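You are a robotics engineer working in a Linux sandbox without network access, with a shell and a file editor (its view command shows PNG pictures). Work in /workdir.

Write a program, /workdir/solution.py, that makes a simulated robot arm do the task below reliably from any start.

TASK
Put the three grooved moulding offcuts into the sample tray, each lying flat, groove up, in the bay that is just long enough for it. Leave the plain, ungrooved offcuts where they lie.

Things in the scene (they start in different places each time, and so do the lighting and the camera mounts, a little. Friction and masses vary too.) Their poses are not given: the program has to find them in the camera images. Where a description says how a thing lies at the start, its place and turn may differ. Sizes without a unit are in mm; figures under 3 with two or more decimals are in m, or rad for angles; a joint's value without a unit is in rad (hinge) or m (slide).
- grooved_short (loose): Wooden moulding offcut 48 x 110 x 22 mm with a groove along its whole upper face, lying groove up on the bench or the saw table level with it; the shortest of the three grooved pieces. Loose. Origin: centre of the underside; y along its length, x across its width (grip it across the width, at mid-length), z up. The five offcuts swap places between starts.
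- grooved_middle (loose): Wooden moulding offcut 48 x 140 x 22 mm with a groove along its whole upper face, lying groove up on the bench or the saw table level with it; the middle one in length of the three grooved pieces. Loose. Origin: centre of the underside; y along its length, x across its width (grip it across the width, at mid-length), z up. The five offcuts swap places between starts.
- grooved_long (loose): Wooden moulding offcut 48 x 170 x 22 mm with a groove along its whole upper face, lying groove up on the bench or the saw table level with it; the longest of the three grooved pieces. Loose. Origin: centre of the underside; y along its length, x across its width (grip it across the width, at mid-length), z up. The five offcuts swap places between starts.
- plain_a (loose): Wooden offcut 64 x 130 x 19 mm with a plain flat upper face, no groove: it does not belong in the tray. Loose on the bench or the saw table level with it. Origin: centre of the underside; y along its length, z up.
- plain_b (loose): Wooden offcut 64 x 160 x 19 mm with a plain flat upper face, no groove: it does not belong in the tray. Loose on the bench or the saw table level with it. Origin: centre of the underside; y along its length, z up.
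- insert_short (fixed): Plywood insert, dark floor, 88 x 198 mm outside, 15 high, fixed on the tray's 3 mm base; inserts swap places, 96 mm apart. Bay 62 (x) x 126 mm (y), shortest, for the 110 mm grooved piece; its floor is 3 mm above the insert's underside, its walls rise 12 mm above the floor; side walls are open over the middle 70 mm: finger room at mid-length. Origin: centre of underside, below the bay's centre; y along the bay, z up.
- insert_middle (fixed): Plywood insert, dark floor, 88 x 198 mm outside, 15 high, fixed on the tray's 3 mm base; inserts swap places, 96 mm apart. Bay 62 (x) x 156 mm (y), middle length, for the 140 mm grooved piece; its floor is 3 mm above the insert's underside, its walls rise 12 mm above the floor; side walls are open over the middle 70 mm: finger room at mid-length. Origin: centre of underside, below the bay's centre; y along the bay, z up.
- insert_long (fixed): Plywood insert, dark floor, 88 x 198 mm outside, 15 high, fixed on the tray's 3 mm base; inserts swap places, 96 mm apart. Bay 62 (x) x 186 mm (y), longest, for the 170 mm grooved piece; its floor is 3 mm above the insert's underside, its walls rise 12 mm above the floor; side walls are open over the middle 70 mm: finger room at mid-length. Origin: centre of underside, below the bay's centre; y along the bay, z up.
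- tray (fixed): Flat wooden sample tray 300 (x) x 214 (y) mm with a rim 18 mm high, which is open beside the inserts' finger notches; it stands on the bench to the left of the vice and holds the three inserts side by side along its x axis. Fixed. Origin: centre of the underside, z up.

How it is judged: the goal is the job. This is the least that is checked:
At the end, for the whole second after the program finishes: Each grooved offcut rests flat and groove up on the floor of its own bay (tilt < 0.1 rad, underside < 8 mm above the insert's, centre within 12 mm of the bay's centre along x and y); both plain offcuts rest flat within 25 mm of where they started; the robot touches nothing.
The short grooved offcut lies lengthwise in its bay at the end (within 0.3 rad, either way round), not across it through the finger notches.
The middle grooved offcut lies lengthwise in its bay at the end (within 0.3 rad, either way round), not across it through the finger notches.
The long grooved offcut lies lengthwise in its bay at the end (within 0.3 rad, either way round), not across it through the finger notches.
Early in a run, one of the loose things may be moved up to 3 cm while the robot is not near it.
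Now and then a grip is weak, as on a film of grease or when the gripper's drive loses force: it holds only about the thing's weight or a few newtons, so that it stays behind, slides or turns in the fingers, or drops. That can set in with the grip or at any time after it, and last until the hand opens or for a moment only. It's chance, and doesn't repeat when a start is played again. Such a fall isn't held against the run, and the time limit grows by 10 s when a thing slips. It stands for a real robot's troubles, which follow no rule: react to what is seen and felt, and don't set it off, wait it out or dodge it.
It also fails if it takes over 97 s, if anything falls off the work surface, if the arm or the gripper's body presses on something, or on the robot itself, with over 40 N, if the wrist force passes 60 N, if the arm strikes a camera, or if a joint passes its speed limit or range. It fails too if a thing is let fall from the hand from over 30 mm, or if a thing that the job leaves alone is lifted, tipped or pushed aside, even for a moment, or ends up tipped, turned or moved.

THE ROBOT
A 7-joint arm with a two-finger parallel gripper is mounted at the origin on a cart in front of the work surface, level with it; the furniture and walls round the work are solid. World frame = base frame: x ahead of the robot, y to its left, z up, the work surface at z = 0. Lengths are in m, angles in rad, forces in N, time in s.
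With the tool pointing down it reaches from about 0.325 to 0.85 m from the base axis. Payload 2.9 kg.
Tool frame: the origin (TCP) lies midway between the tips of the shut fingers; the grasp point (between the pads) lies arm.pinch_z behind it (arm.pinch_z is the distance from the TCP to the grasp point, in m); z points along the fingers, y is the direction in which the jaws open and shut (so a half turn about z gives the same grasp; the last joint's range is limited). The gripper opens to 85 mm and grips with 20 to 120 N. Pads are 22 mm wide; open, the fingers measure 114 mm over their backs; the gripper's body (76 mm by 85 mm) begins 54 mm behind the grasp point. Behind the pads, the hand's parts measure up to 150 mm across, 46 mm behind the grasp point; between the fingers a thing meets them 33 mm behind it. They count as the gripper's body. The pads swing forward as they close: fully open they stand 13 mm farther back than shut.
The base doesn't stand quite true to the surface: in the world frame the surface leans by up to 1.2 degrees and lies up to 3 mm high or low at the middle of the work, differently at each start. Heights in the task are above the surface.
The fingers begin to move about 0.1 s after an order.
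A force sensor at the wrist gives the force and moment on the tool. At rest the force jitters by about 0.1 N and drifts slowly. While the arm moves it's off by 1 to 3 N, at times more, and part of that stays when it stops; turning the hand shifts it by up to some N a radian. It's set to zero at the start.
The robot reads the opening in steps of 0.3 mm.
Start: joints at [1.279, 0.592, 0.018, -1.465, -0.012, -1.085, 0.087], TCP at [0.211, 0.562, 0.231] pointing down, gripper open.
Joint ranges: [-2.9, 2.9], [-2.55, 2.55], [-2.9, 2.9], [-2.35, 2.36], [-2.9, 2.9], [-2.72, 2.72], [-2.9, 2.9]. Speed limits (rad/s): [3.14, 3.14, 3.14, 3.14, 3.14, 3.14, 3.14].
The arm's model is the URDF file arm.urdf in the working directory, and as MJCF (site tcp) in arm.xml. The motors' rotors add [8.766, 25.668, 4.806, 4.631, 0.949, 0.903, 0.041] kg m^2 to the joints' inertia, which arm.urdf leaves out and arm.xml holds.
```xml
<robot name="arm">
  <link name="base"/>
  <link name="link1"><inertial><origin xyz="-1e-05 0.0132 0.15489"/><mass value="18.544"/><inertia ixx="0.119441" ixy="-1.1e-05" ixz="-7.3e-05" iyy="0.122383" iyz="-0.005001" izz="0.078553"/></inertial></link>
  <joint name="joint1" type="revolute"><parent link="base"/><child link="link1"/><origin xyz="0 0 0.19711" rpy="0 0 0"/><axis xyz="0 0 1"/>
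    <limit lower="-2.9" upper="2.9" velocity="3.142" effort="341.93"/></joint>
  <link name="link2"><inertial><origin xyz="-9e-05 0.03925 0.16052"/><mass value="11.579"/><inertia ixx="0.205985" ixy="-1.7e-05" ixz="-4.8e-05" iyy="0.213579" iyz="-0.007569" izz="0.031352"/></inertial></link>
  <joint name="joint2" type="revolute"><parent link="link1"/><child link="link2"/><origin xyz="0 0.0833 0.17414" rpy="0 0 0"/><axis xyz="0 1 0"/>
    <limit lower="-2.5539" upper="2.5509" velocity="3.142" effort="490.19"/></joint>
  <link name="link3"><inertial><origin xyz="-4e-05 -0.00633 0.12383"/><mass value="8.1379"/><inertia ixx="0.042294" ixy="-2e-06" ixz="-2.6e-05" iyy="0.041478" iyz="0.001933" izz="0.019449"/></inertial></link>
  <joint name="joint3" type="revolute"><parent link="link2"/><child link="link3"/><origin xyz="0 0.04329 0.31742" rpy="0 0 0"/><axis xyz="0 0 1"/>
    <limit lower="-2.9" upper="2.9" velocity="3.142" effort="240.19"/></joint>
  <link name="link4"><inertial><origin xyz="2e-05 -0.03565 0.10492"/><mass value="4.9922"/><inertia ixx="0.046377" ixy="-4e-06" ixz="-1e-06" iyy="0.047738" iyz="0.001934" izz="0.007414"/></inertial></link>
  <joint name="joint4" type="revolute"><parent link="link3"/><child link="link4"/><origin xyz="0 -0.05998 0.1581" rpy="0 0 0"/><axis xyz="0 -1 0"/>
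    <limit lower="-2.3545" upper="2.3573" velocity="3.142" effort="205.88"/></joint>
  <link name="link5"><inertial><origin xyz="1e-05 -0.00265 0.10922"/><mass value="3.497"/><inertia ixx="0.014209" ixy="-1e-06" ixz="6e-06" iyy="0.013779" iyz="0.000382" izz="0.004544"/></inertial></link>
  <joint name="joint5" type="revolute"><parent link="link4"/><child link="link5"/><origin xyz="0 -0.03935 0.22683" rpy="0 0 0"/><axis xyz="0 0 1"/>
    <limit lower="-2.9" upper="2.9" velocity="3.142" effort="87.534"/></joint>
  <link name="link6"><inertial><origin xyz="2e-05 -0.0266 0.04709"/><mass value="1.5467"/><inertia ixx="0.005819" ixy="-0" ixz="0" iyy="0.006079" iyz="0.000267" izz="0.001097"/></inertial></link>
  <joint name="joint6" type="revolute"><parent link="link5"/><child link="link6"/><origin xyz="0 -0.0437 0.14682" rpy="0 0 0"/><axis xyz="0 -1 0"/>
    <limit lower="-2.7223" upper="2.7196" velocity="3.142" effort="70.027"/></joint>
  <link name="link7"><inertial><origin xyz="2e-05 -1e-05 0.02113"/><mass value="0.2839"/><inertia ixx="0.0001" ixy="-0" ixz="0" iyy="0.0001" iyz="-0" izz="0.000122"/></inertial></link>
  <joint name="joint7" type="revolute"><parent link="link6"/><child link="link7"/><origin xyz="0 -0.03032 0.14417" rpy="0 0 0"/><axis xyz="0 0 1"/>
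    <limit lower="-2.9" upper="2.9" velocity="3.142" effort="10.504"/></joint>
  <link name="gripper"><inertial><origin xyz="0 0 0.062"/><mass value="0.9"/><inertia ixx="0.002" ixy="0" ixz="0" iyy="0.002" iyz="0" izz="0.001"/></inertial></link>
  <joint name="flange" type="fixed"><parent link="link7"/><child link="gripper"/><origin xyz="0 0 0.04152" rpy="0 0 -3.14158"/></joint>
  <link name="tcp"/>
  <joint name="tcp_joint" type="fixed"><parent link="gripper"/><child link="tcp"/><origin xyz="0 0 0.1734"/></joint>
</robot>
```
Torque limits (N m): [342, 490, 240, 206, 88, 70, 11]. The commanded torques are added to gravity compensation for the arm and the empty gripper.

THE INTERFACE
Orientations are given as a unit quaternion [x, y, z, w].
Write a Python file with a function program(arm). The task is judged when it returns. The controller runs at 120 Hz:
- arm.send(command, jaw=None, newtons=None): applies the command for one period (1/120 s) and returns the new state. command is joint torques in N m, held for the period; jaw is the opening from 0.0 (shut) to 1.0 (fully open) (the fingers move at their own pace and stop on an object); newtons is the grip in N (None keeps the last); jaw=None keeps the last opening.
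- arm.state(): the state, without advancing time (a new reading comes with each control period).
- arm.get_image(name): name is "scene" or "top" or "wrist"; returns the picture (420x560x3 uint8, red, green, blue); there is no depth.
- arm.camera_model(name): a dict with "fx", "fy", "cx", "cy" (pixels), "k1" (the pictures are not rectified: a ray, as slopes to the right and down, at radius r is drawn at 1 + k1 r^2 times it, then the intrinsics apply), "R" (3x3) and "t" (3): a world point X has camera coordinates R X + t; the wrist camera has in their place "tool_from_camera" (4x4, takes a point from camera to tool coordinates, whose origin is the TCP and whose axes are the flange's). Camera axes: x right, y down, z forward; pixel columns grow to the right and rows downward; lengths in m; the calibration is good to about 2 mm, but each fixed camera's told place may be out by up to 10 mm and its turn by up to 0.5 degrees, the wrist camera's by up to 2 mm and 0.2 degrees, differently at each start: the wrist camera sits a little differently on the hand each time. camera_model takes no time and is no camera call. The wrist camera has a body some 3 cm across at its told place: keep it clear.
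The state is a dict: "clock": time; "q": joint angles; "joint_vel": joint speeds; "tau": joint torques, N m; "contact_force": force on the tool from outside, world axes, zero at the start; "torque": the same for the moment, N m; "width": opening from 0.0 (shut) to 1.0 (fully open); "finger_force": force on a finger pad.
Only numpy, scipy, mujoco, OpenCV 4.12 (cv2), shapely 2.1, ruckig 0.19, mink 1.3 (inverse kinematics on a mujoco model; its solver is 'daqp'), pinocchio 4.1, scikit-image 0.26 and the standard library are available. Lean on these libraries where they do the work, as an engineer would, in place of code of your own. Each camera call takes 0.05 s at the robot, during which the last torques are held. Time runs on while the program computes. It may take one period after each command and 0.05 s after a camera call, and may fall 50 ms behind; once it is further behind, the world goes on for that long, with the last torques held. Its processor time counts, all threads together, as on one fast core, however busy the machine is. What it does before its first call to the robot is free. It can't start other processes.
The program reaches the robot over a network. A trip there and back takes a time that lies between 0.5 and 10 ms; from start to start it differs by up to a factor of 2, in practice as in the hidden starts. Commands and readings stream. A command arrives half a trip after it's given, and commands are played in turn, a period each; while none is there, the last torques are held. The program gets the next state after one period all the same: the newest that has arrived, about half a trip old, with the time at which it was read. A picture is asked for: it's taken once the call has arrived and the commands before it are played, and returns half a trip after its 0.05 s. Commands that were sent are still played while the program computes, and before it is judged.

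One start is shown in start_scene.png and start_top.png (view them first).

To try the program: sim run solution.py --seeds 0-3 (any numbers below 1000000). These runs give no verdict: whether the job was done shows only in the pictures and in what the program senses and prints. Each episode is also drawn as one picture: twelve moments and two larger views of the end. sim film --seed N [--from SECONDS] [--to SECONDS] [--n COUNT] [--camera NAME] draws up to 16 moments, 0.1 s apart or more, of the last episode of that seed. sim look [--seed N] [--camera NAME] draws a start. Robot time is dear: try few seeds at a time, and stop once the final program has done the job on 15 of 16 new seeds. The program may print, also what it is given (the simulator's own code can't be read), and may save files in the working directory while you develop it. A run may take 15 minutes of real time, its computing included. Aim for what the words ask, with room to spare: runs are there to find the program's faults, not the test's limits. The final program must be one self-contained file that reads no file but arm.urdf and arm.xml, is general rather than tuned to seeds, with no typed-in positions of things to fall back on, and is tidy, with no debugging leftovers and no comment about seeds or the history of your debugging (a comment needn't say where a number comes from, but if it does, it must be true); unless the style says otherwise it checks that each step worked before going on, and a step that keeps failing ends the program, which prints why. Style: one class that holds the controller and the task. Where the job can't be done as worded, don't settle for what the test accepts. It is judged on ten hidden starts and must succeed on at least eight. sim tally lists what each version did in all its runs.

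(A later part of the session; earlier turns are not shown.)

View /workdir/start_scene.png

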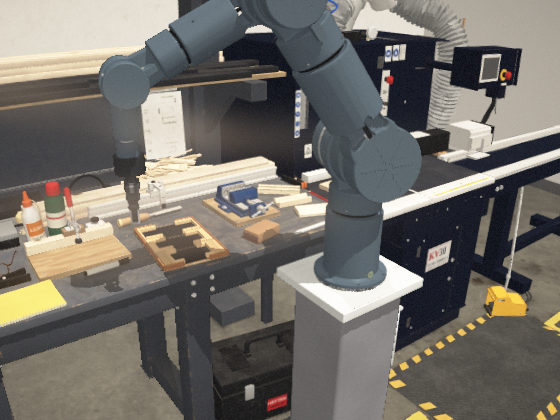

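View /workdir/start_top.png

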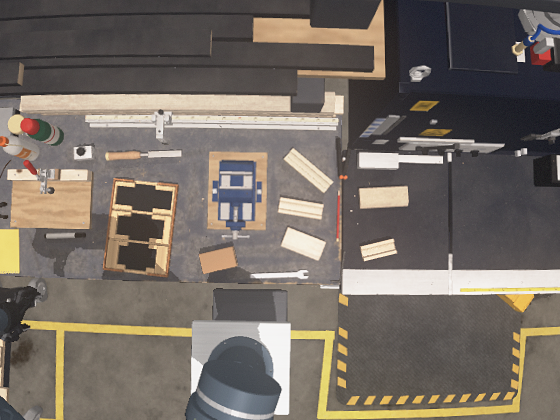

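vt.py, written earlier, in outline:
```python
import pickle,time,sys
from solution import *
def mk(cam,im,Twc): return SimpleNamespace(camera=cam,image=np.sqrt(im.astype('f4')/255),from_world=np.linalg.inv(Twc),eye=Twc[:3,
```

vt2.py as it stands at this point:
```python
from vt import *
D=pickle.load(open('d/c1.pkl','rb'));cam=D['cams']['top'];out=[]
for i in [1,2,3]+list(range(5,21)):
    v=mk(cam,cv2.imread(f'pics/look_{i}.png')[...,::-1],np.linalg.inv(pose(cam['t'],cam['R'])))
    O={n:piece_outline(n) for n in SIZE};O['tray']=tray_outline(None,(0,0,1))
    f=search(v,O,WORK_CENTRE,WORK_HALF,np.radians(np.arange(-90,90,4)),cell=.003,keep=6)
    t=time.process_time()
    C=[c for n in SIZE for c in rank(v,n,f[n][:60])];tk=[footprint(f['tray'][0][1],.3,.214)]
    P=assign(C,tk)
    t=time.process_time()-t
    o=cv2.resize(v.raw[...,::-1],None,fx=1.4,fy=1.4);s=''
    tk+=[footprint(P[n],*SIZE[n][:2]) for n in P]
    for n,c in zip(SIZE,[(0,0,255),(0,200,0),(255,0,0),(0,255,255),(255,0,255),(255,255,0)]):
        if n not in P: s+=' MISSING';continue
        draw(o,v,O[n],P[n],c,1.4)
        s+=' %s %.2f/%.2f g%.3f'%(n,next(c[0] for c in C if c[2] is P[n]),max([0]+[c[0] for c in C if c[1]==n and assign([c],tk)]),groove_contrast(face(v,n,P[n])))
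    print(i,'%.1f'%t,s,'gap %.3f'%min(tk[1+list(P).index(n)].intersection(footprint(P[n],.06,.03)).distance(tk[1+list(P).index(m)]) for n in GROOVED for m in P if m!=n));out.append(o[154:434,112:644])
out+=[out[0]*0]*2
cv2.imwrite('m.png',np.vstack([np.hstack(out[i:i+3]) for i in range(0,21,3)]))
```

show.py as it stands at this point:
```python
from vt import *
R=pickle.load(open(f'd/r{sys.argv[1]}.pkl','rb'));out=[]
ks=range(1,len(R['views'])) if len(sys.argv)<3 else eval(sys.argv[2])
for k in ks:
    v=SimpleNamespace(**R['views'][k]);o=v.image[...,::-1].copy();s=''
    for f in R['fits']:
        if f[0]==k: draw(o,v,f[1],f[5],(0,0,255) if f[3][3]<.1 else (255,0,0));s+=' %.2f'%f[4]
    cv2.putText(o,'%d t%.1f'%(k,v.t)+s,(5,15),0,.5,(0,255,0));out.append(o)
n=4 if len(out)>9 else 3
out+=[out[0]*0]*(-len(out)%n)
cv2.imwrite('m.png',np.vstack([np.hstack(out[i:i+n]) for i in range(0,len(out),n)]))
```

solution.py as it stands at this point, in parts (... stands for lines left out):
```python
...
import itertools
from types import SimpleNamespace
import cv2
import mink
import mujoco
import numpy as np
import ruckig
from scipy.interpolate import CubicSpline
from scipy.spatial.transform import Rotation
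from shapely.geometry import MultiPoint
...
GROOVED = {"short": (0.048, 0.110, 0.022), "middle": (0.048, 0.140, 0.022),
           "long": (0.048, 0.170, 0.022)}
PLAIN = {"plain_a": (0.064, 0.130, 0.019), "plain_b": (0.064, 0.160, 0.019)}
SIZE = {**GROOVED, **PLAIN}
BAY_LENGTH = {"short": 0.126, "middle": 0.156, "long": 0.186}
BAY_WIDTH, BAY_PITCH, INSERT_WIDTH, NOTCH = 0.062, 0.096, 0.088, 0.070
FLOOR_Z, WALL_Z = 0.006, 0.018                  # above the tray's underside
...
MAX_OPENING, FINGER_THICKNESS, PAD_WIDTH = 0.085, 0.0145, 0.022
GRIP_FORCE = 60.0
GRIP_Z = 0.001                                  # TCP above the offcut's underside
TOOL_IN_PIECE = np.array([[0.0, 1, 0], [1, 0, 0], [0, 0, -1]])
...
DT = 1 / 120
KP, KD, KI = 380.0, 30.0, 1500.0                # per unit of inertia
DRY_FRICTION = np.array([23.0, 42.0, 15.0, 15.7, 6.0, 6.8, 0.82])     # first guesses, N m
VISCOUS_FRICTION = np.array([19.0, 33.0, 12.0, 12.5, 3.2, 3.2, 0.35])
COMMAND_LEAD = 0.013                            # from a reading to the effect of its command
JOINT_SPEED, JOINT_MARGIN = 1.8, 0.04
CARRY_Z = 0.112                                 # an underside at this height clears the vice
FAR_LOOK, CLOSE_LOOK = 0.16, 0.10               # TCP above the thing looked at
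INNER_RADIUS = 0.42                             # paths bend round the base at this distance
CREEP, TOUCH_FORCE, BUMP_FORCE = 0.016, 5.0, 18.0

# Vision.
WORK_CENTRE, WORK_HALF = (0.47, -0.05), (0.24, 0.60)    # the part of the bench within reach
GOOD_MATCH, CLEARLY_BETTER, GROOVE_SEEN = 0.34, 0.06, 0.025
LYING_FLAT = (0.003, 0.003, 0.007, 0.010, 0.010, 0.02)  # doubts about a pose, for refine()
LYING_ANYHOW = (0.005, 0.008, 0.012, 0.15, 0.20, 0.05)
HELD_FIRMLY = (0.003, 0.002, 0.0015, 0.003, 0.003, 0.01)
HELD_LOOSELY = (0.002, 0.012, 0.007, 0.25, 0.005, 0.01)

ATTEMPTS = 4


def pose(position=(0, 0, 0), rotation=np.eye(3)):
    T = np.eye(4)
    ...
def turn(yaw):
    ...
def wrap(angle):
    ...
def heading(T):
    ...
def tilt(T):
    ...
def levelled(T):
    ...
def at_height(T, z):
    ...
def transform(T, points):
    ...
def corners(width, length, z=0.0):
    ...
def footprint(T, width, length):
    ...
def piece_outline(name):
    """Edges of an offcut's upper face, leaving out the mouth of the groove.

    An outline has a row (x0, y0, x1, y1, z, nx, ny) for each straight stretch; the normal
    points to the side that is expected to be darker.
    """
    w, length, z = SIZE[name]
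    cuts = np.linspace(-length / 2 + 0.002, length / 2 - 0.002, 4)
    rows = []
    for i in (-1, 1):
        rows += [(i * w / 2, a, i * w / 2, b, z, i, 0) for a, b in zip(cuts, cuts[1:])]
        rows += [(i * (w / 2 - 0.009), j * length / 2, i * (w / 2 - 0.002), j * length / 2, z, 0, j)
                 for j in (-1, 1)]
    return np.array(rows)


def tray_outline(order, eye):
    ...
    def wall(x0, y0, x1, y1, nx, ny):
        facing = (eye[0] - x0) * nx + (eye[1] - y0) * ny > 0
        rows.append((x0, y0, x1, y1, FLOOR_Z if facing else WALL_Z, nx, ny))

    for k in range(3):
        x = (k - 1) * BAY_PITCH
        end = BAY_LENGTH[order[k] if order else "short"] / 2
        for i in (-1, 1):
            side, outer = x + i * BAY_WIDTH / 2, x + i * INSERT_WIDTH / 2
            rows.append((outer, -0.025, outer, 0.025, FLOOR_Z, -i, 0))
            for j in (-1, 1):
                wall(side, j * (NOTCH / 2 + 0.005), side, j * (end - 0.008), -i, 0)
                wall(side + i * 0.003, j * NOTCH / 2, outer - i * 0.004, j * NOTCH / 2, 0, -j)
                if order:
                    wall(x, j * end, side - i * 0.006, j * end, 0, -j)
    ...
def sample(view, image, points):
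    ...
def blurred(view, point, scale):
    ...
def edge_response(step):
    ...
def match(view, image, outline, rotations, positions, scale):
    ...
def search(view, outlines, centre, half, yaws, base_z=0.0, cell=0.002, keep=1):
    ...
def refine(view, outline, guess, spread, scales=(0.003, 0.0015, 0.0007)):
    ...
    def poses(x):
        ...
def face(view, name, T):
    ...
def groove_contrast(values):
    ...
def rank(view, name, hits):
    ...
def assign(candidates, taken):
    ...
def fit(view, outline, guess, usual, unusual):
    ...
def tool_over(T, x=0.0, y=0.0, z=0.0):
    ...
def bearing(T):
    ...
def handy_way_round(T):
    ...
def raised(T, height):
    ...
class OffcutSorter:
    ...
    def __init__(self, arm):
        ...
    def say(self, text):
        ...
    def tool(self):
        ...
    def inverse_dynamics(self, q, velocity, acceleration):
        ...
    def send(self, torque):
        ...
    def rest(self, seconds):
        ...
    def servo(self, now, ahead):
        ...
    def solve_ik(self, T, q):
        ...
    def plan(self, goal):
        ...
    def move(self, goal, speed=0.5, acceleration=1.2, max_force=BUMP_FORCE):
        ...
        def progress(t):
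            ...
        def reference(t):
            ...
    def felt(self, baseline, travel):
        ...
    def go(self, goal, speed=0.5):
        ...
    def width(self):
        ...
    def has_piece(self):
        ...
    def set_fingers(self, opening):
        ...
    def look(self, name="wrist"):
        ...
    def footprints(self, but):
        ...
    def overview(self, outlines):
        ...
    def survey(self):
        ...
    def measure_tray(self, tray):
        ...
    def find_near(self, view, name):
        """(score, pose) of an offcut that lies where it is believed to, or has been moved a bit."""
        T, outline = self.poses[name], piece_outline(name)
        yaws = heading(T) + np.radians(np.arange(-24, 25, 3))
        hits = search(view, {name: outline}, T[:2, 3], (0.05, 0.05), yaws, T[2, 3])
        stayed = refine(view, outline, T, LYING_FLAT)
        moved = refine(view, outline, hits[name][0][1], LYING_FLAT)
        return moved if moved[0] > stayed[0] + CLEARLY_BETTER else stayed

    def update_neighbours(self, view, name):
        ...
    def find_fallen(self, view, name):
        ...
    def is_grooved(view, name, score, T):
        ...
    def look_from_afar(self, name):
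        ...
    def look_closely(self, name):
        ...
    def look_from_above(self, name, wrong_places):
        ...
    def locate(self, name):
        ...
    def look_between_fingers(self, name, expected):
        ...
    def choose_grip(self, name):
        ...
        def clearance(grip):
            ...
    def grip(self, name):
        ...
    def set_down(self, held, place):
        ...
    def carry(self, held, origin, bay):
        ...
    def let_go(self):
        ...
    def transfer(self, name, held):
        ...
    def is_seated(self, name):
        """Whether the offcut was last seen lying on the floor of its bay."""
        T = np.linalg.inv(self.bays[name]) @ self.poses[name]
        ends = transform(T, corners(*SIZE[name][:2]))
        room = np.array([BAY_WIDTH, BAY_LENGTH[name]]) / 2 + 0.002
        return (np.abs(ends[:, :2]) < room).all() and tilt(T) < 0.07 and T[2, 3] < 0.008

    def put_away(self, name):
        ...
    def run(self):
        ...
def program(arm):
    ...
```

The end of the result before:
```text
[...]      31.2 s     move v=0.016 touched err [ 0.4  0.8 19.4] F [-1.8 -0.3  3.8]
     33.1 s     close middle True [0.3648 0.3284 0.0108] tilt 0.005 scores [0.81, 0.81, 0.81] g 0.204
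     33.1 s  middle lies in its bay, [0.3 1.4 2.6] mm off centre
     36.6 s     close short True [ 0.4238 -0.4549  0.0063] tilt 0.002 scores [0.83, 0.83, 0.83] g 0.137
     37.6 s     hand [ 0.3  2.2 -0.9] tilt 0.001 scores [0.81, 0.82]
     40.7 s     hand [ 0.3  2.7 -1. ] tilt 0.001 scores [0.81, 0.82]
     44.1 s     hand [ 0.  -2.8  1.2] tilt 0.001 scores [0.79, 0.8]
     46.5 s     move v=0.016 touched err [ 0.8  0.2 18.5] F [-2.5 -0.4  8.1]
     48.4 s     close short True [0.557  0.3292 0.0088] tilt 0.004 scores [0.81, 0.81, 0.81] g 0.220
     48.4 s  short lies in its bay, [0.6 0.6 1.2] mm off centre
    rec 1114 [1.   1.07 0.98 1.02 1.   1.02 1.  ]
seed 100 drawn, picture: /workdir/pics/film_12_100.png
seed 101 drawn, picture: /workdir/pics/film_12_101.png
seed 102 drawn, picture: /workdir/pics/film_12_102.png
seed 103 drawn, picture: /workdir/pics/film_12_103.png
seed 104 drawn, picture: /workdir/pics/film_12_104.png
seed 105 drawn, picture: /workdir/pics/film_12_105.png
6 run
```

```bash
cd /workdir; cat > off.py <<'E'
from vt import *
import solution as S
def outline2(name,c=(.007,.001)):
    w,l,z=SIZE[name];O=piece_outline(name)
    return np.vstack([O,[(i*w/2,j*(l/2-c[0]),i*w/2,j*(l/2-c[1]),z,i,0) for i in(-1,1) for j in(-1,1)]])
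out=[]
for tag in ['6329','8952','1867','3841','2966','1114','13']:
    R=pickle.load(open(f'd/r{tag}.pkl','rb'))
    for k,O,g,sp,sc,T in R['fits']:
        v=SimpleNamespace(**R['views'][k]);raw=v.image;v.image=np.sqrt(raw.astype('f4')/255)
        if g[1,3]<.1 or len(O)>12: continue
        n=[n for n in GROOVED if abs(SIZE[n][1]/2-O[:,3].max())<1e-4][0]
        O2=outline2(n); O2=O2[O2[:,3]>0] if len(O)<10 else O2
        s2,T2=refine(v,O2,g,sp)
        d=lambda T:np.r_[(np.linalg.inv(g)@T)[:3,3]*1e3,tilt(np.linalg.inv(g)@T)*57].round(1)
        if max(abs(d(T)[1]),abs(d(T2)[1]))>2.2 or max(abs(d(T)[2]),abs(d(T2)[2]))>4:
            print(tag,k,n,len(O),sp[3],'%.2f'%sc,d(T),'| %.2f'%s2,d(T2))
            if sp[3]>.1:
                o=raw[...,::-1].copy();draw(o,v,O,T);draw(o,v,O2,T2,(255,0,0));out.append(o[:,130:430])
out=out[:12];out+=[out[0]*0]*(-len(out)%4)
cv2.imwrite('m.png',cv2.resize(np.vstack([np.hstack(out[i:i+4]) for i in range(0,len(out),4)]),None,fx=1.4,fy=1.4,interpolation=cv2.INTER_CUBIC))
E
python3 off.py
```

View /workdir/m.png

```text
6329 6 long 6 0.25 0.64 [0.3 6.7 0.2 9.3] | 0.55 [0.6 5.3 2.8 6.7]
6329 13 short 10 0.01 0.75 [ 0.4  2.  -9.9  1.7] | 0.75 [ 0.4  2.1 -9.1  1.7]
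6329 13 short 10 0.01 0.74 [ 0.3  2.  -9.9  1.5] | 0.75 [ 0.3  2.2 -9.1  1.8]
6329 13 short 10 0.15 0.79 [ 0.2  5.8  0.1 11.5] | 0.79 [ 0.2  5.4 -0.5 10.5]
8952 12 middle 6 0.25 0.67 [ 0.1  1.2 -0.1  2.9] | 0.65 [-0.2  2.6 -1.4  5.9]
1867 6 middle 6 0.25 0.77 [-0.   3.  -2.9  7.5] | 0.73 [-0.1  4.  -2.3  8.6]
1867 7 middle 10 0.15 0.75 [-1.1  1.   4.8  4.6] | 0.75 [1.3 1.4 3.3 3.6]
1867 13 short 10 0.01 0.77 [ 0.3  2.2 -7.9  2.2] | 0.77 [ 0.2  2.3 -6.5  1.6]
1867 13 short 10 0.01 0.77 [ 0.3  2.3 -7.8  2.2] | 0.77 [ 0.2  2.1 -6.9  1.4]
1867 13 short 10 0.15 0.81 [ 0.5  5.9  2.1 12. ] | 0.81 [ 0.5  5.2  1.2 10.2]
1867 19 long 10 0.01 0.79 [ 0.4 -0.3  7.2  0.6] | 0.78 [0.4 0.5 0.1 0.3]
1867 19 long 10 0.01 0.79 [ 0.4 -0.3  7.1  0.7] | 0.78 [0.4 0.5 0.1 0.3]
1867 19 long 10 0.15 0.79 [ 0.4 -0.7  4.6  2.8] | 0.78 [0.4 0.7 1.5 1.3]
3841 6 long 6 0.25 0.66 [-0.1  5.4  0.2  6.4] | 0.56 [0.7 6.1 2.  7.9]
3841 18 middle 6 0.25 0.66 [-0.  -0.  -0.8  1.3] | 0.64 [ 0.   3.4 -1.4  6.9]
2966 6 middle 6 0.25 0.70 [-0.1  0.1 -1.   2.7] | 0.66 [-0.2  3.7 -0.9  8.8]
1114 6 long 6 0.003 0.67 [0.1 4.  0.4 0.2] | 0.66 [-0.1 -0.4 -2.5  0.1]
1114 7 long 10 0.01 0.81 [ 0.6 -4.3  4.5  0.4] | 0.76 [ 0.6 -4.2  4.1  0.2]
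1114 7 long 10 0.01 0.81 [0.5 1.7 4.5 0.4] | 0.76 [0.4 1.7 4.  0.2]
1114 7 long 10 0.15 0.81 [ 0.8 -4.6  3.2  1.8] | 0.76 [ 1.  -4.3  3.   1.5]
1114 18 short 6 0.003 0.79 [ 0.  -2.8  1.2  0. ] | 0.81 [ 0.  -2.8  1.   0. ]
1114 18 short 6 0.25 0.80 [ 0.  -3.4  1.5  1.3] | 0.81 [-0.  -3.5  1.4  1.4]
13 6 middle 6 0.25 0.73 [-0.2 -0.  -0.5  0.4] | 0.68 [-0.1  5.5 -1.4 10.2]
13 12 short 6 0.003 0.69 [ 0.3 -2.6  0.9  0.2] | 0.72 [ 0.2 -2.7  0.9  0. ]
13 12 short 6 0.25 0.69 [ 0.2 -2.1  0.6  1.1] | 0.72 [ 0.1 -2.3  0.5  0.9]
13 19 long 10 0.15 0.77 [ 0.5 -0.9  5.1  3.7] | 0.79 [0.3 0.6 1.9 1.1]
```

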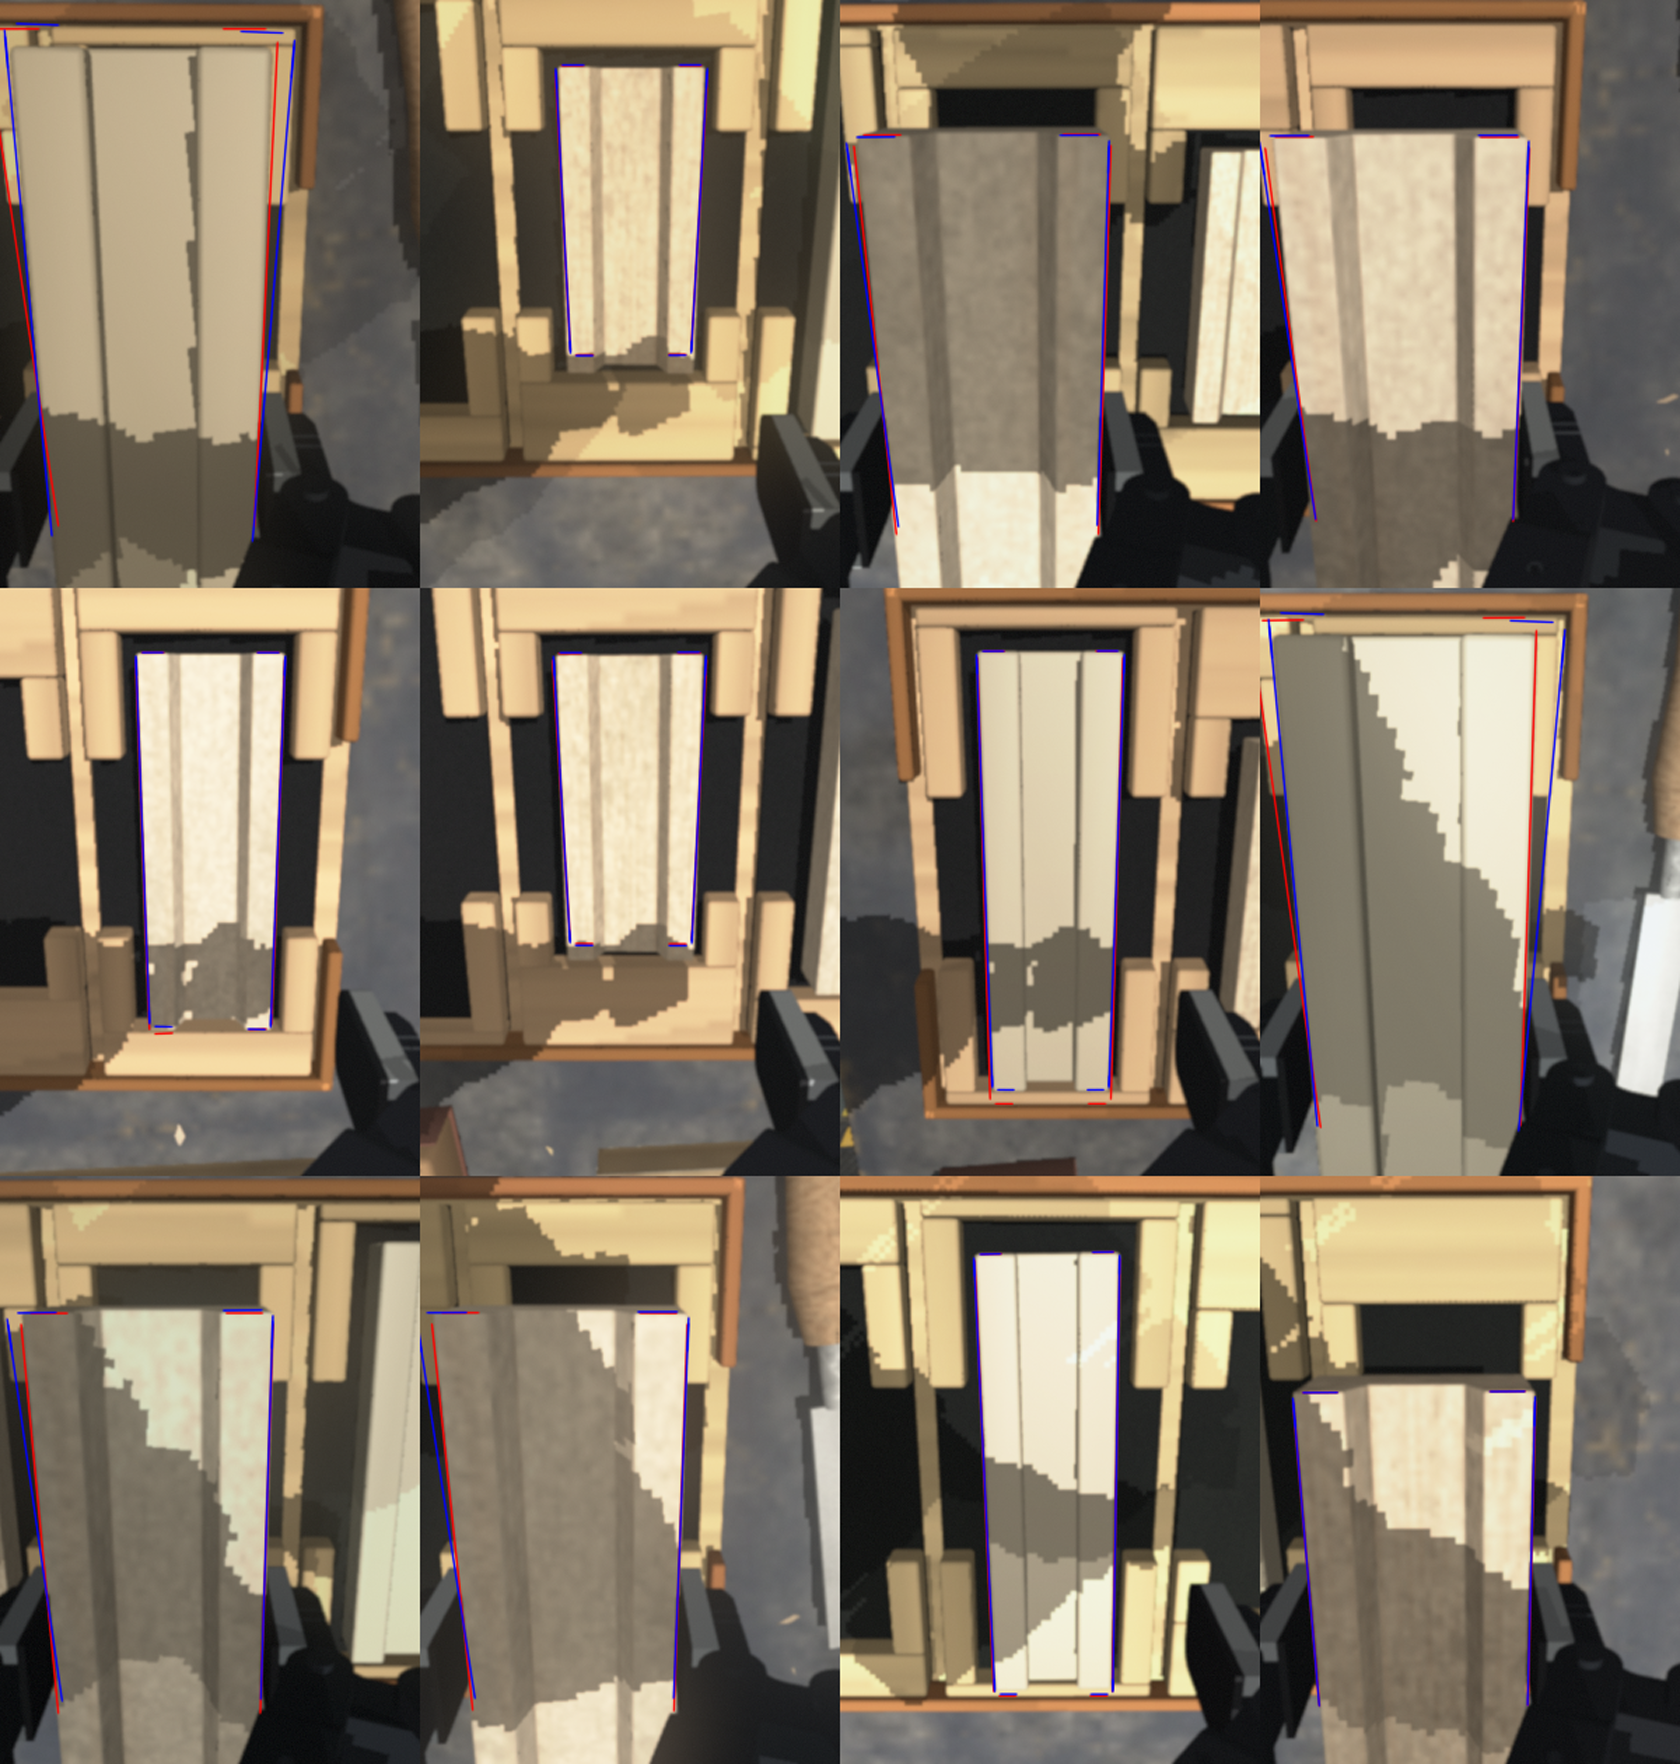

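```bash
cd /workdir; python3 - <<'E'
s=open('solution.py').read()
s=s.replace('''        rows += [(i * (w / 2 - 0.009), j * length / 2, i * (w / 2 - 0.002), j * length / 2, z, 0, j)
                 for j in (-1, 1)]
''','''        for j in (-1, 1):
            x, y = i * w / 2, j * length / 2
            rows.append((x - i * 0.009, y, x - i * 0.002, y, z, 0, j))
            rows.append((x, y - j * 0.008, x, y - j * 0.002, z, i, 0))
''').replace('''    """Edges of an offcut's upper face, leaving out the mouth of the groove.''','''    """Edges of an offcut's upper face, stressing the corners and leaving out the groove's mouth.''')
s=s.replace("= 0.34, 0.06, 0.025","= 0.34, 0.09, 0.025").replace("HELD_FIRMLY = (0.003, 0.002, 0.0015,","HELD_FIRMLY = (0.003, 0.001, 0.0012,")
s=s.replace('''        """Whether the offcut was last seen lying on the floor of its bay."""''','''        """Whether the offcut was last seen lying in its bay, clear of the walls all round."""''')
s=s.replace("/ 2 + 0.002\n","/ 2 - 0.0015\n").replace("tilt(T) < 0.07 and T[2, 3] < 0.008","tilt(T) < 0.07 and T[2, 3] < 0.012")
s=s.replace("moved if moved[0] > stayed[0] + CLEARLY_BETTER else","moved if moved[0] > stayed[0] + 0.03 else")
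open('solution.py','w').write(s)
E
python3 vt2.py | cut -c1-130
cat > off2.py <<'E'
from vt import *
from collections import defaultdict
S=defaultdict(list)
for tag in ['6329','8952','1867','3841','2966','1114','13']:
    R=pickle.load(open(f'd/r{tag}.pkl','rb'))
    for k,O,g,sp,sc,T in R['fits']:
        v=SimpleNamespace(**R['views'][k]);raw=v.image;v.image=np.sqrt(raw.astype('f4')/255)
        n=[n for n in GROOVED if abs(SIZE[n][1]/2-O[:,3].max())<1e-4]
        if not n or len(O)>12: continue
        O2=piece_outline(n[0])
        if len(O)<10 and sp[3]<.1:
            O2=O2[O2[:,3]>0];a=refine(v,O2,g,HELD_FIRMLY);b=refine(v,O2,g,HELD_LOOSELY);S['hand'].append(a[0]);S['handdiff'].append(b[0]-a[0]);S['y'].append(1e3*(np.linalg.inv(g)@a[1])[1,3])
        elif len(O)==10 and sp[3]>.1:
            a=refine(v,O2,g,LYING_FLAT);b=refine(v,O2,g,LYING_ANYHOW);S['flat'].append(a[0]);S['flatdiff'].append(b[0]-a[0])
for k in S: print(k,np.sort(S[k])[:4],np.sort(S[k])[-5:])
E
python3 off2.py
cat > drop.py <<'E'

DROPS=[0.04,0.2,None]
class Dev(Dev):
    n=0;until=0
    def transfer(s,name,held):
        s.trig=DROPS[s.n] if s.n<len(DROPS) else None; s.n+=1
        return super().transfer(name,held)
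    def send(s,t):
        p=s.tool()[:3,3]
        if s.holding and getattr(s,'trig',None) is not None and p[1]>s.trig-.05 and p[2]>.09:
            s.trig=None;s.until=s.state['clock']+.2;s.say(f'   TEST RELEASE at {p}')
        o=s.opening
        if s.state['clock']<s.until: s.opening=.053
        super().send(t); s.opening=o
E
sed 's/^DROPS=.*/DROPS=[0.04,None,0.2]/' drop.py | cat solution.py hook.py - > dev.py; sim run dev.py --seeds 106-107 | grep -v "done err"
```

```text
1 0.2  short 0.80/0.34 g0.088 middle 0.71/0.46 g0.058 long 0.74/0.45 g0.030 plain_a 0.71/0.50 g0.009 plain_b 0.78/0.27 g0.022 gap 
2 0.1  short 0.68/0.42 g0.066 middle 0.79/0.49 g0.055 long 0.65/0.44 g0.031 plain_a 0.66/0.44 g0.015 plain_b 0.58/0.27 g0.011 gap 
3 0.2  short 0.80/0.38 g0.060 middle 0.69/0.47 g0.058 long 0.80/0.44 g0.032 plain_a 0.69/0.49 g0.010 plain_b 0.61/0.26 g0.018 gap 
5 0.2  short 0.82/0.37 g0.105 middle 0.69/0.45 g0.057 long 0.63/0.42 g0.024 plain_a 0.81/0.44 g0.006 plain_b 0.65/0.29 g0.010 gap 
6 0.2  short 0.80/0.44 g0.095 middle 0.70/0.47 g0.071 long 0.45/0.43 g0.125 plain_a 0.61/0.33 g0.006 plain_b 0.59/0.31 g0.014 gap 
7 0.2  short 0.70/0.42 g0.082 middle 0.79/0.43 g0.072 long 0.69/0.33 g0.083 plain_a 0.65/0.40 g0.007 plain_b 0.58/0.00 g0.010 gap 
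8 0.2  short 0.72/0.41 g0.100 middle 0.70/0.46 g0.068 long 0.78/0.47 g0.036 plain_a 0.71/0.51 g0.009 plain_b 0.77/0.00 g0.019 gap 
9 0.2  short 0.79/0.34 g0.058 middle 0.67/0.46 g0.046 long 0.78/0.34 g0.038 plain_a 0.65/0.44 g0.004 plain_b 0.61/0.30 g0.012 gap 
10 0.2  short 0.73/0.45 g0.091 middle 0.72/0.50 g0.090 long 0.81/0.44 g0.098 plain_a 0.64/0.47 g0.015 plain_b 0.77/0.28 g0.026 gap
11 0.2  short 0.70/0.45 g0.069 middle 0.78/0.48 g0.053 long 0.80/0.35 g0.052 plain_a 0.65/0.43 g0.011 plain_b 0.54/0.28 g0.012 gap
12 0.2  short 0.73/0.40 g0.111 middle 0.71/0.49 g0.117 long 0.79/0.36 g0.095 plain_a 0.70/0.55 g0.022 plain_b 0.67/0.26 g0.035 gap
13 0.2  short 0.71/0.48 g0.077 middle 0.79/0.45 g0.105 long 0.67/0.43 g0.030 plain_a 0.81/0.44 g0.011 plain_b 0.56/0.00 g0.019 gap
14 0.1  short 0.48/0.35 g0.088 middle 0.72/0.43 g0.056 long 0.80/0.45 g0.067 plain_a 0.68/0.47 g0.006 plain_b 0.60/0.00 g0.016 gap
15 0.2  short 0.71/0.40 g0.070 middle 0.79/0.48 g0.144 long 0.81/0.45 g0.070 plain_a 0.71/0.54 g0.004 plain_b 0.67/0.34 g0.009 gap
16 0.2  short 0.77/0.35 g0.116 middle 0.65/0.44 g0.054 long 0.70/0.42 g0.034 plain_a 0.64/0.39 g0.007 plain_b 0.79/0.33 g0.012 gap
17 0.2  short 0.70/0.37 g0.064 middle 0.67/0.45 g0.059 long 0.69/0.44 g0.026 plain_a 0.80/0.42 g0.008 plain_b 0.70/0.30 g0.018 gap
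18 0.2  short 0.69/0.32 g0.070 middle 0.79/0.38 g0.101 long 0.72/0.37 g0.060 plain_a 0.78/0.39 g0.015 plain_b 0.57/0.00 g0.013 gap
19 0.2  short 0.68/0.43 g0.065 middle 0.72/0.46 g0.076 long 0.80/0.47 g0.070 plain_a 0.68/0.46 g0.007 plain_b 0.72/0.26 g0.013 gap
20 0.2  short 0.73/0.43 g0.081 middle 0.82/0.46 g0.105 long 0.69/0.44 g0.034 plain_a 0.62/0.46 g0.011 plain_b 0.77/0.29 g0.012 gap
flat [0.5516 0.6031 0.6533 0.7045] [0.8351 0.8352 0.8437 0.8449 0.8484]
flatdiff [-0.0054 -0.0012 -0.001  -0.0006] [0.0022 0.0029 0.0046 0.0362 0.0384]
hand [0.518  0.554  0.5592 0.5665] [0.8379 0.8513 0.855  0.8569 0.8569]
handdiff [-0.0133 -0.0093 -0.0051 -0.003 ] [0.0254 0.0313 0.0417 0.0571 0.0653]
y [-2.7437 -2.6404 -1.2278 -1.0604] [0.6888 0.7314 0.7772 1.9705 2.455 ]
seed 106: ran (69.25 s, 6.48 s of it while the program computed)
  peaks (forces smoothed over 0.04 s; joint_speed as a share of its limit): {'wrist_N': 14.27, 'joint_speed': 0.57}
  printed:
      3.6 s  tray at [0.436 0.34  0.003], bays long, short, middle
      6.6 s     close middle True [ 0.4056 -0.1752 -0.0013] tilt 0.004 scores [0.75, 0.75, 0.75, 0.43, 0.42] g 0.095
      7.7 s     hand [ 0.1 -0.1  0.3] tilt 0.000 scores [0.76, 0.76]
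     10.7 s     hand [-0.7 -0.  -1.5] tilt 0.001 scores [0.78, 0.79]
     12.4 s     TEST RELEASE at [ 0.4475 -0.0074  0.1143]
     13.3 s     move v=0.4 lost err [ -25.  -101.6    0.1] F [-0.  -0.6  0. ]
     13.3 s  middle left the fingers near [0.508 0.237 0.115]
     18.2 s     close middle True [0.4939 0.1821 0.0038] tilt 0.005 scores [0.77, 0.77, 0.77] g 0.185
     19.3 s     hand [ 0.3  0.4 -0.3] tilt 0.001 scores [0.69, 0.7]
     22.2 s     hand [-1.9  0.8 -0.4] tilt 0.001 scores [0.71, 0.71]
     25.2 s     hand [-0.3 -0.9 -0.7] tilt 0.001 scores [0.64, 0.69]
     27.5 s     move v=0.016 touched err [ 0.8  0.6 19.4] F [-1.5 -0.7  2. ]
     29.4 s     close middle True [0.5322 0.3396 0.0124] tilt 0.007 scores [0.82, 0.82, 0.82] g 0.205
     29.4 s  middle lies in its bay, [0.4 1.1 2.2] mm off centre
     32.4 s     close long True [ 0.6341 -0.206  -0.0012] tilt 0.017 scores [0.75, 0.75, 0.75, 0.46, 0.37] g 0.186
     33.6 s     hand [ 0.5  0.3 -0.2] tilt 0.001 scores [0.74, 0.74]
     36.4 s     move v=0.15 lost err [-1.   0.2 -1. ] F [-0.8 -0.3  0.1]
     36.4 s  long left the fingers near [ 0.634 -0.206  0.024]
     41.0 s     close long True [ 0.6338 -0.2054 -0.001 ] tilt 0.002 scores [0.75, 0.75, 0.75, 0.47, 0.41] g 0.184
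     42.0 s     hand [ 0.2  0.  -0.3] tilt 0.000 scores [0.74, 0.74]
     44.9 s     hand [-1.2  0.  -0.6] tilt 0.002 scores [0.74, 0.75]
     48.1 s     hand [-0.1 -0.2 -0.7] tilt 0.001 scores [0.71, 0.7]
     50.5 s     move v=0.016 touched err [ 0.5  0.2 16. ] F [-1.8 -0.2  6. ]
     52.3 s     close long True [0.3405 0.3416 0.0078] tilt 0.007 scores [0.8, 0.8, 0.8] g 0.179
     52.3 s  long lies in its bay, [ 0.6  0.8 -1. ] mm off centre
     55.9 s     close short True [ 0.5552 -0.4268 -0.0017] tilt 0.005 scores [0.83, 0.83, 0.83] g 0.198
     56.9 s     hand [ 0.5 -0.1  0.5] tilt 0.002 scores [0.79, 0.79]
     59.8 s     hand [-1.7 -0.2 -1.4] tilt 0.001 scores [0.76, 0.77]
     63.5 s     hand [-0.1 -0.2 -0.2] tilt 0.000 scores [0.77, 0.78]
     65.7 s     move v=0.016 touched err [ 1.1  0.2 20.5] F [-0.8 -0.3  3. ]
     67.7 s     close short True [0.4364 0.3403 0.0111] tilt 0.002 scores [0.8, 0.8, 0.8] g 0.210
     67.7 s  short lies in its bay, [0.5 0.6 1.7] mm off centre
    rec 8802 [1.   1.05 0.98 1.01 0.99 1.02 1.01]
seed 107: ran (21.89 s, 3.65 s of it while the program computed)
  peaks (forces smoothed over 0.04 s; joint_speed as a share of its limit): {'wrist_N': 46.21, 'joint_speed': 0.57}
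  printed:
      3.1 s  tray at [ 0.467  0.284 -0.004], bays short, middle, long
      6.1 s     close long True [ 0.5277 -0.185  -0.0019] tilt 0.007 scores [0.76, 0.76, 0.76, 0.47, 0.46] g 0.183
      7.3 s     hand [-0.1 -0.  -1.1] tilt 0.000 scores [0.76, 0.76]
     10.3 s     hand [-0.8 -0.2 -0.7] tilt 0.002 scores [0.76, 0.77]
     12.1 s     TEST RELEASE at [ 0.5417 -0.0097  0.1137]
     13.0 s     move v=0.4 lost err [ -3.4 -50.7   0.2] F [1.  0.9 0.1]
     13.0 s  long left the fingers near [0.56  0.241 0.114]
     18.9 s     close long True [0.58   0.1047 0.0446] tilt 0.562 scores [0.45, 0.32, 0.48] g 0.193
     20.3 s     move v=0.25 touched err [-0.1  8.3 23.6] F [-7.5 -6.  35.1]
     20.3 s  stopped: the hand bumped into something at [0.582 0.098 0.092]
    rec 9653 [0.99 1.03 0.98 1.01 0.9  1.01 0.99]
seed 106 drawn, picture: /workdir/pics/film_14_106.png
seed 107 drawn, picture: /workdir/pics/film_14_107.png
2 run
```

```bash
cd /workdir; python3 show.py 9653 "[6,7,8]"; cp m.png m2.png; sim film --seed 107 --from 12.1 --to 13.2 --n 12 --camera wrist; python3 -c "
import pickle,numpy as np
np.set_printoptions(precision=3,suppress=True,linewidth=200)
L=np.array(pickle.load(open('d/r8802.pkl','rb'))['log'])
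print(L[(L[:,0]>35.6)&(L[:,0]<36.5)][::4])"
```

View /workdir/m2.png

View /workdir/pics/film_14_107.png

```text
picture: /workdir/pics/part_1_107.png
[[35.608  0.634 -0.206 -0.    -0.745 -0.303  0.059 64.64   0.     0.   ]
 [35.642  0.634 -0.206 -0.    -0.663  0.095  0.351 59.743  0.     0.   ]
 [35.675  0.634 -0.206  0.    -0.738 -0.003  0.476 54.846  0.     0.   ]
 [35.708  0.635 -0.206  0.     0.723  0.552  1.096 49.949  0.408  0.   ]
 [35.742  0.635 -0.206  0.001 -3.47   1.574  1.979 46.684 63.867  0.   ]
 [35.775  0.635 -0.206  0.001  0.308 -0.039  1.232 46.684 63.267  0.   ]
 [35.808  0.635 -0.206  0.     0.734  4.998 40.554 46.684 68.907  0.   ]
 [35.842  0.635 -0.206  0.     0.22   0.769 10.339 46.684 64.64   0.   ]
 [35.875  0.635 -0.206  0.    -0.004  0.583  6.152 46.684 64.148  1.   ]
 [35.908  0.635 -0.206  0.    -0.185  0.339  6.005 46.684 64.292  1.   ]
 [35.942  0.635 -0.206  0.    -0.281 -0.214  0.399 46.684 63.671  1.   ]
 [35.975  0.634 -0.206  0.001 -1.544  0.061 -1.653 47.337 21.112  1.   ]
 [36.008  0.634 -0.206  0.003 -2.083  0.302 -1.997 47.664  5.458  1.   ]
 [36.042  0.634 -0.206  0.006 -0.883 -0.022 -1.372 47.664  3.003  1.   ]
 [36.075  0.635 -0.206  0.01  -0.554 -0.969 -0.118 47.664  1.799  1.   ]
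 [36.108  0.635 -0.206  0.015  0.373 -1.17   0.135 47.664  0.658  1.   ]
 [36.142  0.636 -0.206  0.019  0.12  -1.051  0.195 47.664  0.744  1.   ]
 [36.175  0.635 -0.206  0.022 -1.111 -1.039  1.243 44.726  0.     1.   ]
 [36.208  0.635 -0.206  0.024 -0.638 -0.679  1.695 39.502  0.     1.   ]
 [36.242  0.635 -0.206  0.025 -0.679 -0.929  1.047 34.279  0.     0.   ]
 [36.275  0.634 -0.206  0.025 -1.062 -0.493  0.512 29.055  0.     0.   ]
 [36.308  0.634 -0.206  0.025 -0.652 -0.502  0.46  23.832  0.     0.   ]
 [36.342  0.634 -0.206  0.024 -1.208 -0.275  0.26  18.608  0.     0.   ]
 [36.375  0.634 -0.206  0.024 -1.046 -0.116  0.33  13.059  0.     0.   ]
 [36.408  0.634 -0.206  0.024 -1.117  0.077  0.163  7.835  0.     0.   ]
 [36.442  0.634 -0.206  0.025 -0.973 -0.35   0.367  2.612  0.     0.   ]
 [36.475  0.634 -0.206  0.025 -0.785 -0.204  0.389  0.979  0.     0.   ]]
```

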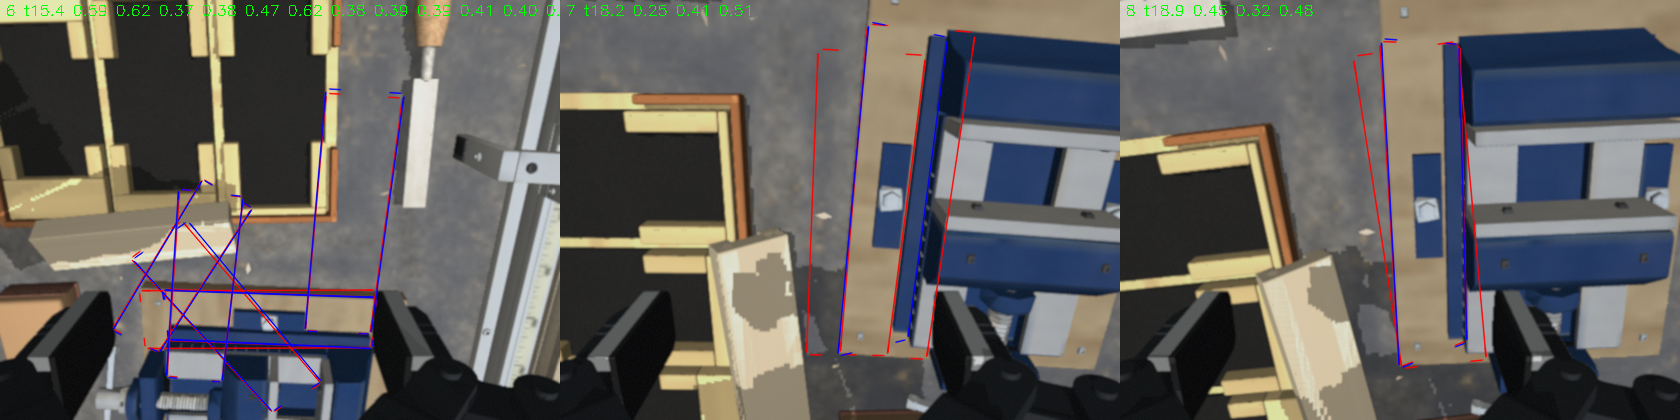

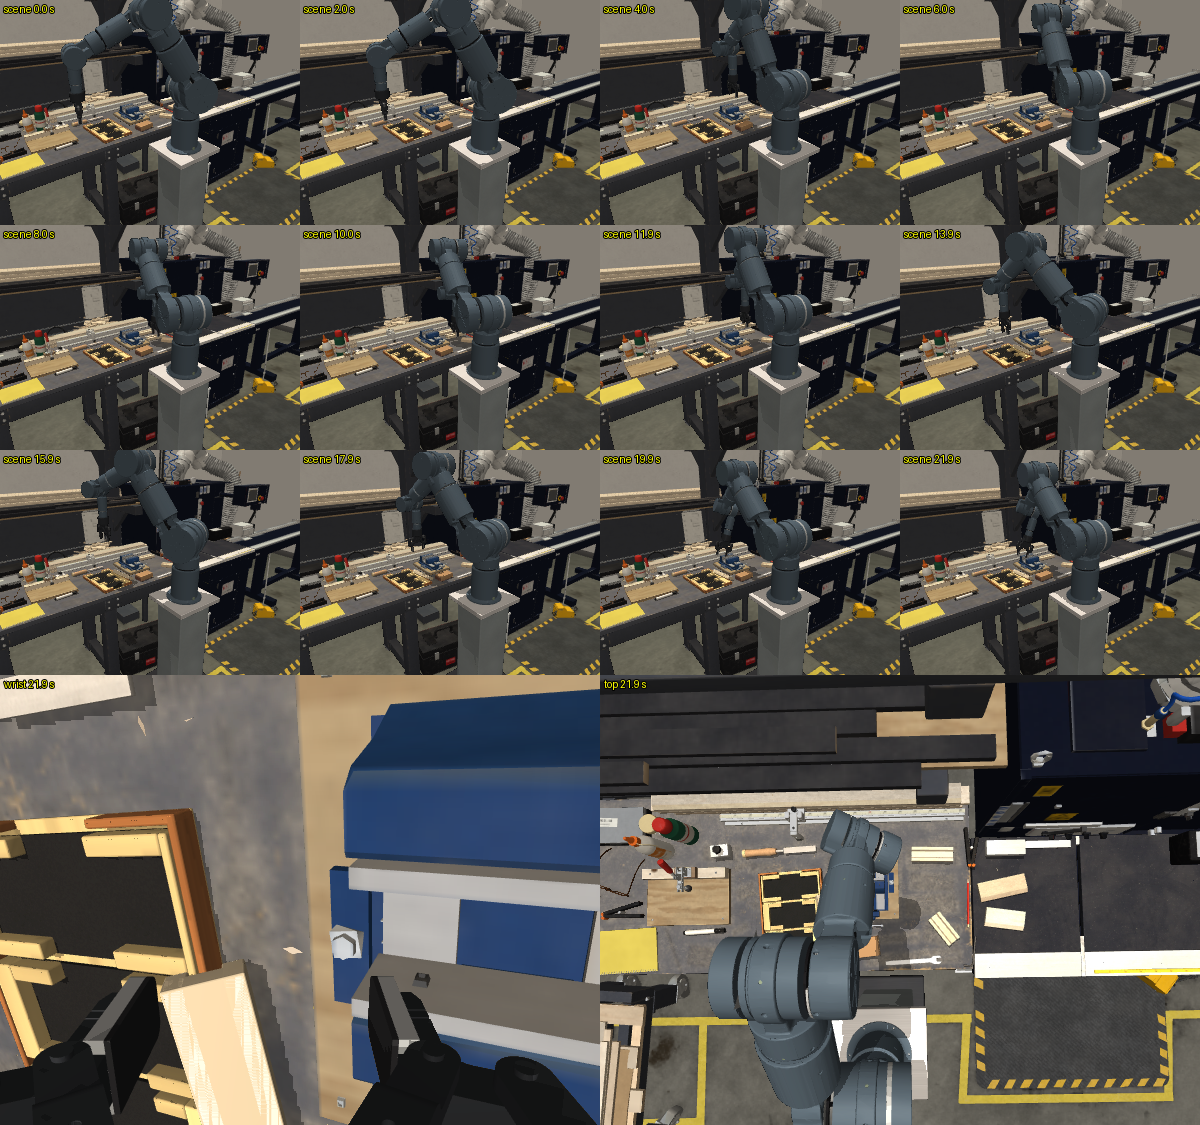

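```bash
cd /workdir; cat > off3.py <<'E'
from vt import *
def stats(v,name,T):
    _, length, z = SIZE[name]
    x, y = np.meshgrid(np.linspace(-0.018, 0.018, 73), np.linspace(-0.45, 0.45, 40) * length)
    c = sample(v, v.image, transform(T, np.dstack([x, y, 0 * x + z]))).reshape(-1,3);c=c[np.isfinite(c).all(1)]
    if len(c)<100: return np.zeros(5)
    l=c.mean(1);w=(c[:,0]-c[:,2])/l
    return np.r_[np.percentile(l,[8,95]),np.percentile(w,[5,50,95])]
A=[]
for tag in ['6329','8952','1867','3841','2966','1114','13','8802','9653']:
    R=pickle.load(open(f'd/r{tag}.pkl','rb'))
    for k,O,g,sp,sc,T in R['fits']:
        v=SimpleNamespace(**R['views'][k]);v.image=np.sqrt(v.image.astype('f4')/255)
        n=[n for n in GROOVED if abs(SIZE[n][1]/2-O[:,3].max())<1e-4]
        if not n or len(O) not in(10,14): continue
        s=stats(v,n[0],T)
        if (tag=='9653' and k>=6) or (tag=='8802' and v.tool[2,3]>.24): 
            if sp[3]>.1: print(tag,k,'%.2f'%sc,T[:3,3],s.round(2),'%.3f'%groove_contrast(face(v,n[0],T)))
        elif sc>.62: A.append(np.r_[s,s[0]/s[1],s[4]-s[2]])
print(np.percentile(A,[0,2,50,98,100],axis=0).round(2))
E
python3 off3.py
```

```text
8802 6 0.73 [0.4922 0.1811 0.0053] [0.8  0.95 0.08 0.1  0.14] 0.120
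8802 6 0.60 [0.4189 0.283  0.09  ] [0.37 0.9  0.02 0.19 0.23] 0.143
8802 6 0.61 [0.4912 0.2808 0.0877] [0.41 0.9  0.09 0.2  0.23] 0.147
8802 6 0.50 [0.5267 0.108  0.0518] [ 0.49  0.79 -0.32  0.01  0.23] 0.156
8802 6 0.73 [0.4922 0.181  0.0051] [0.8  0.95 0.08 0.1  0.14] 0.120
8802 6 0.53 [0.5286 0.1117 0.061 ] [ 0.48  0.79 -0.32  0.01  0.23] 0.195
8802 15 0.74 [ 0.6334 -0.2053 -0.0009] [0.77 0.92 0.09 0.1  0.12] 0.145
8802 15 0.44 [ 0.7704 -0.1887  0.0508] [0.74 0.93 0.02 0.03 0.09] 0.163
8802 15 0.40 [ 0.535  -0.1452  0.0788] [ 0.56  0.97 -0.    0.05  0.07] 0.006
8802 15 0.40 [ 0.5369 -0.1443  0.085 ] [ 0.56  0.97 -0.    0.05  0.08] 0.006
8802 15 0.29 [ 0.5825 -0.2024  0.0806] [0.6  0.97 0.02 0.05 0.12] 0.006
8802 15 0.48 [ 0.6196 -0.2084  0.0646] [0.48 0.92 0.05 0.1  0.12] 0.139
9653 6 0.62 [0.5695 0.1223 0.0488] [ 0.4   0.78 -0.53  0.16  0.17] 0.311
9653 6 0.38 [0.5405 0.1335 0.078 ] [ 0.34  0.88 -0.57 -0.02  0.19] 0.010
9653 6 0.62 [0.5693 0.124  0.0512] [ 0.4   0.78 -0.53  0.16  0.18] 0.313
9653 6 0.39 [0.4862 0.1403 0.0085] [ 0.64  0.91 -0.01  0.12  0.21] 0.008
9653 6 0.41 [0.6185 0.2218 0.0871] [ 0.64  0.77 -0.03  0.    0.27] 0.028
9653 6 0.40 [0.5126 0.141  0.0463] [ 0.46  0.9  -0.5   0.08  0.19] 0.006
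9653 7 0.51 [0.5794 0.1088 0.0498] [ 0.49  0.76 -0.52  0.16  0.18] 0.283
9653 8 0.48 [0.5805 0.1049 0.0448] [ 0.5   0.76 -0.51  0.16  0.18] 0.189
[[0.6  0.78 0.   0.07 0.1  0.63 0.01]
 [0.6  0.78 0.01 0.08 0.1  0.66 0.01]
 [0.68 0.95 0.07 0.12 0.14 0.73 0.06]
 [0.81 0.99 0.14 0.16 0.18 0.85 0.12]
 [0.82 0.99 0.14 0.16 0.19 0.86 0.12]]
```

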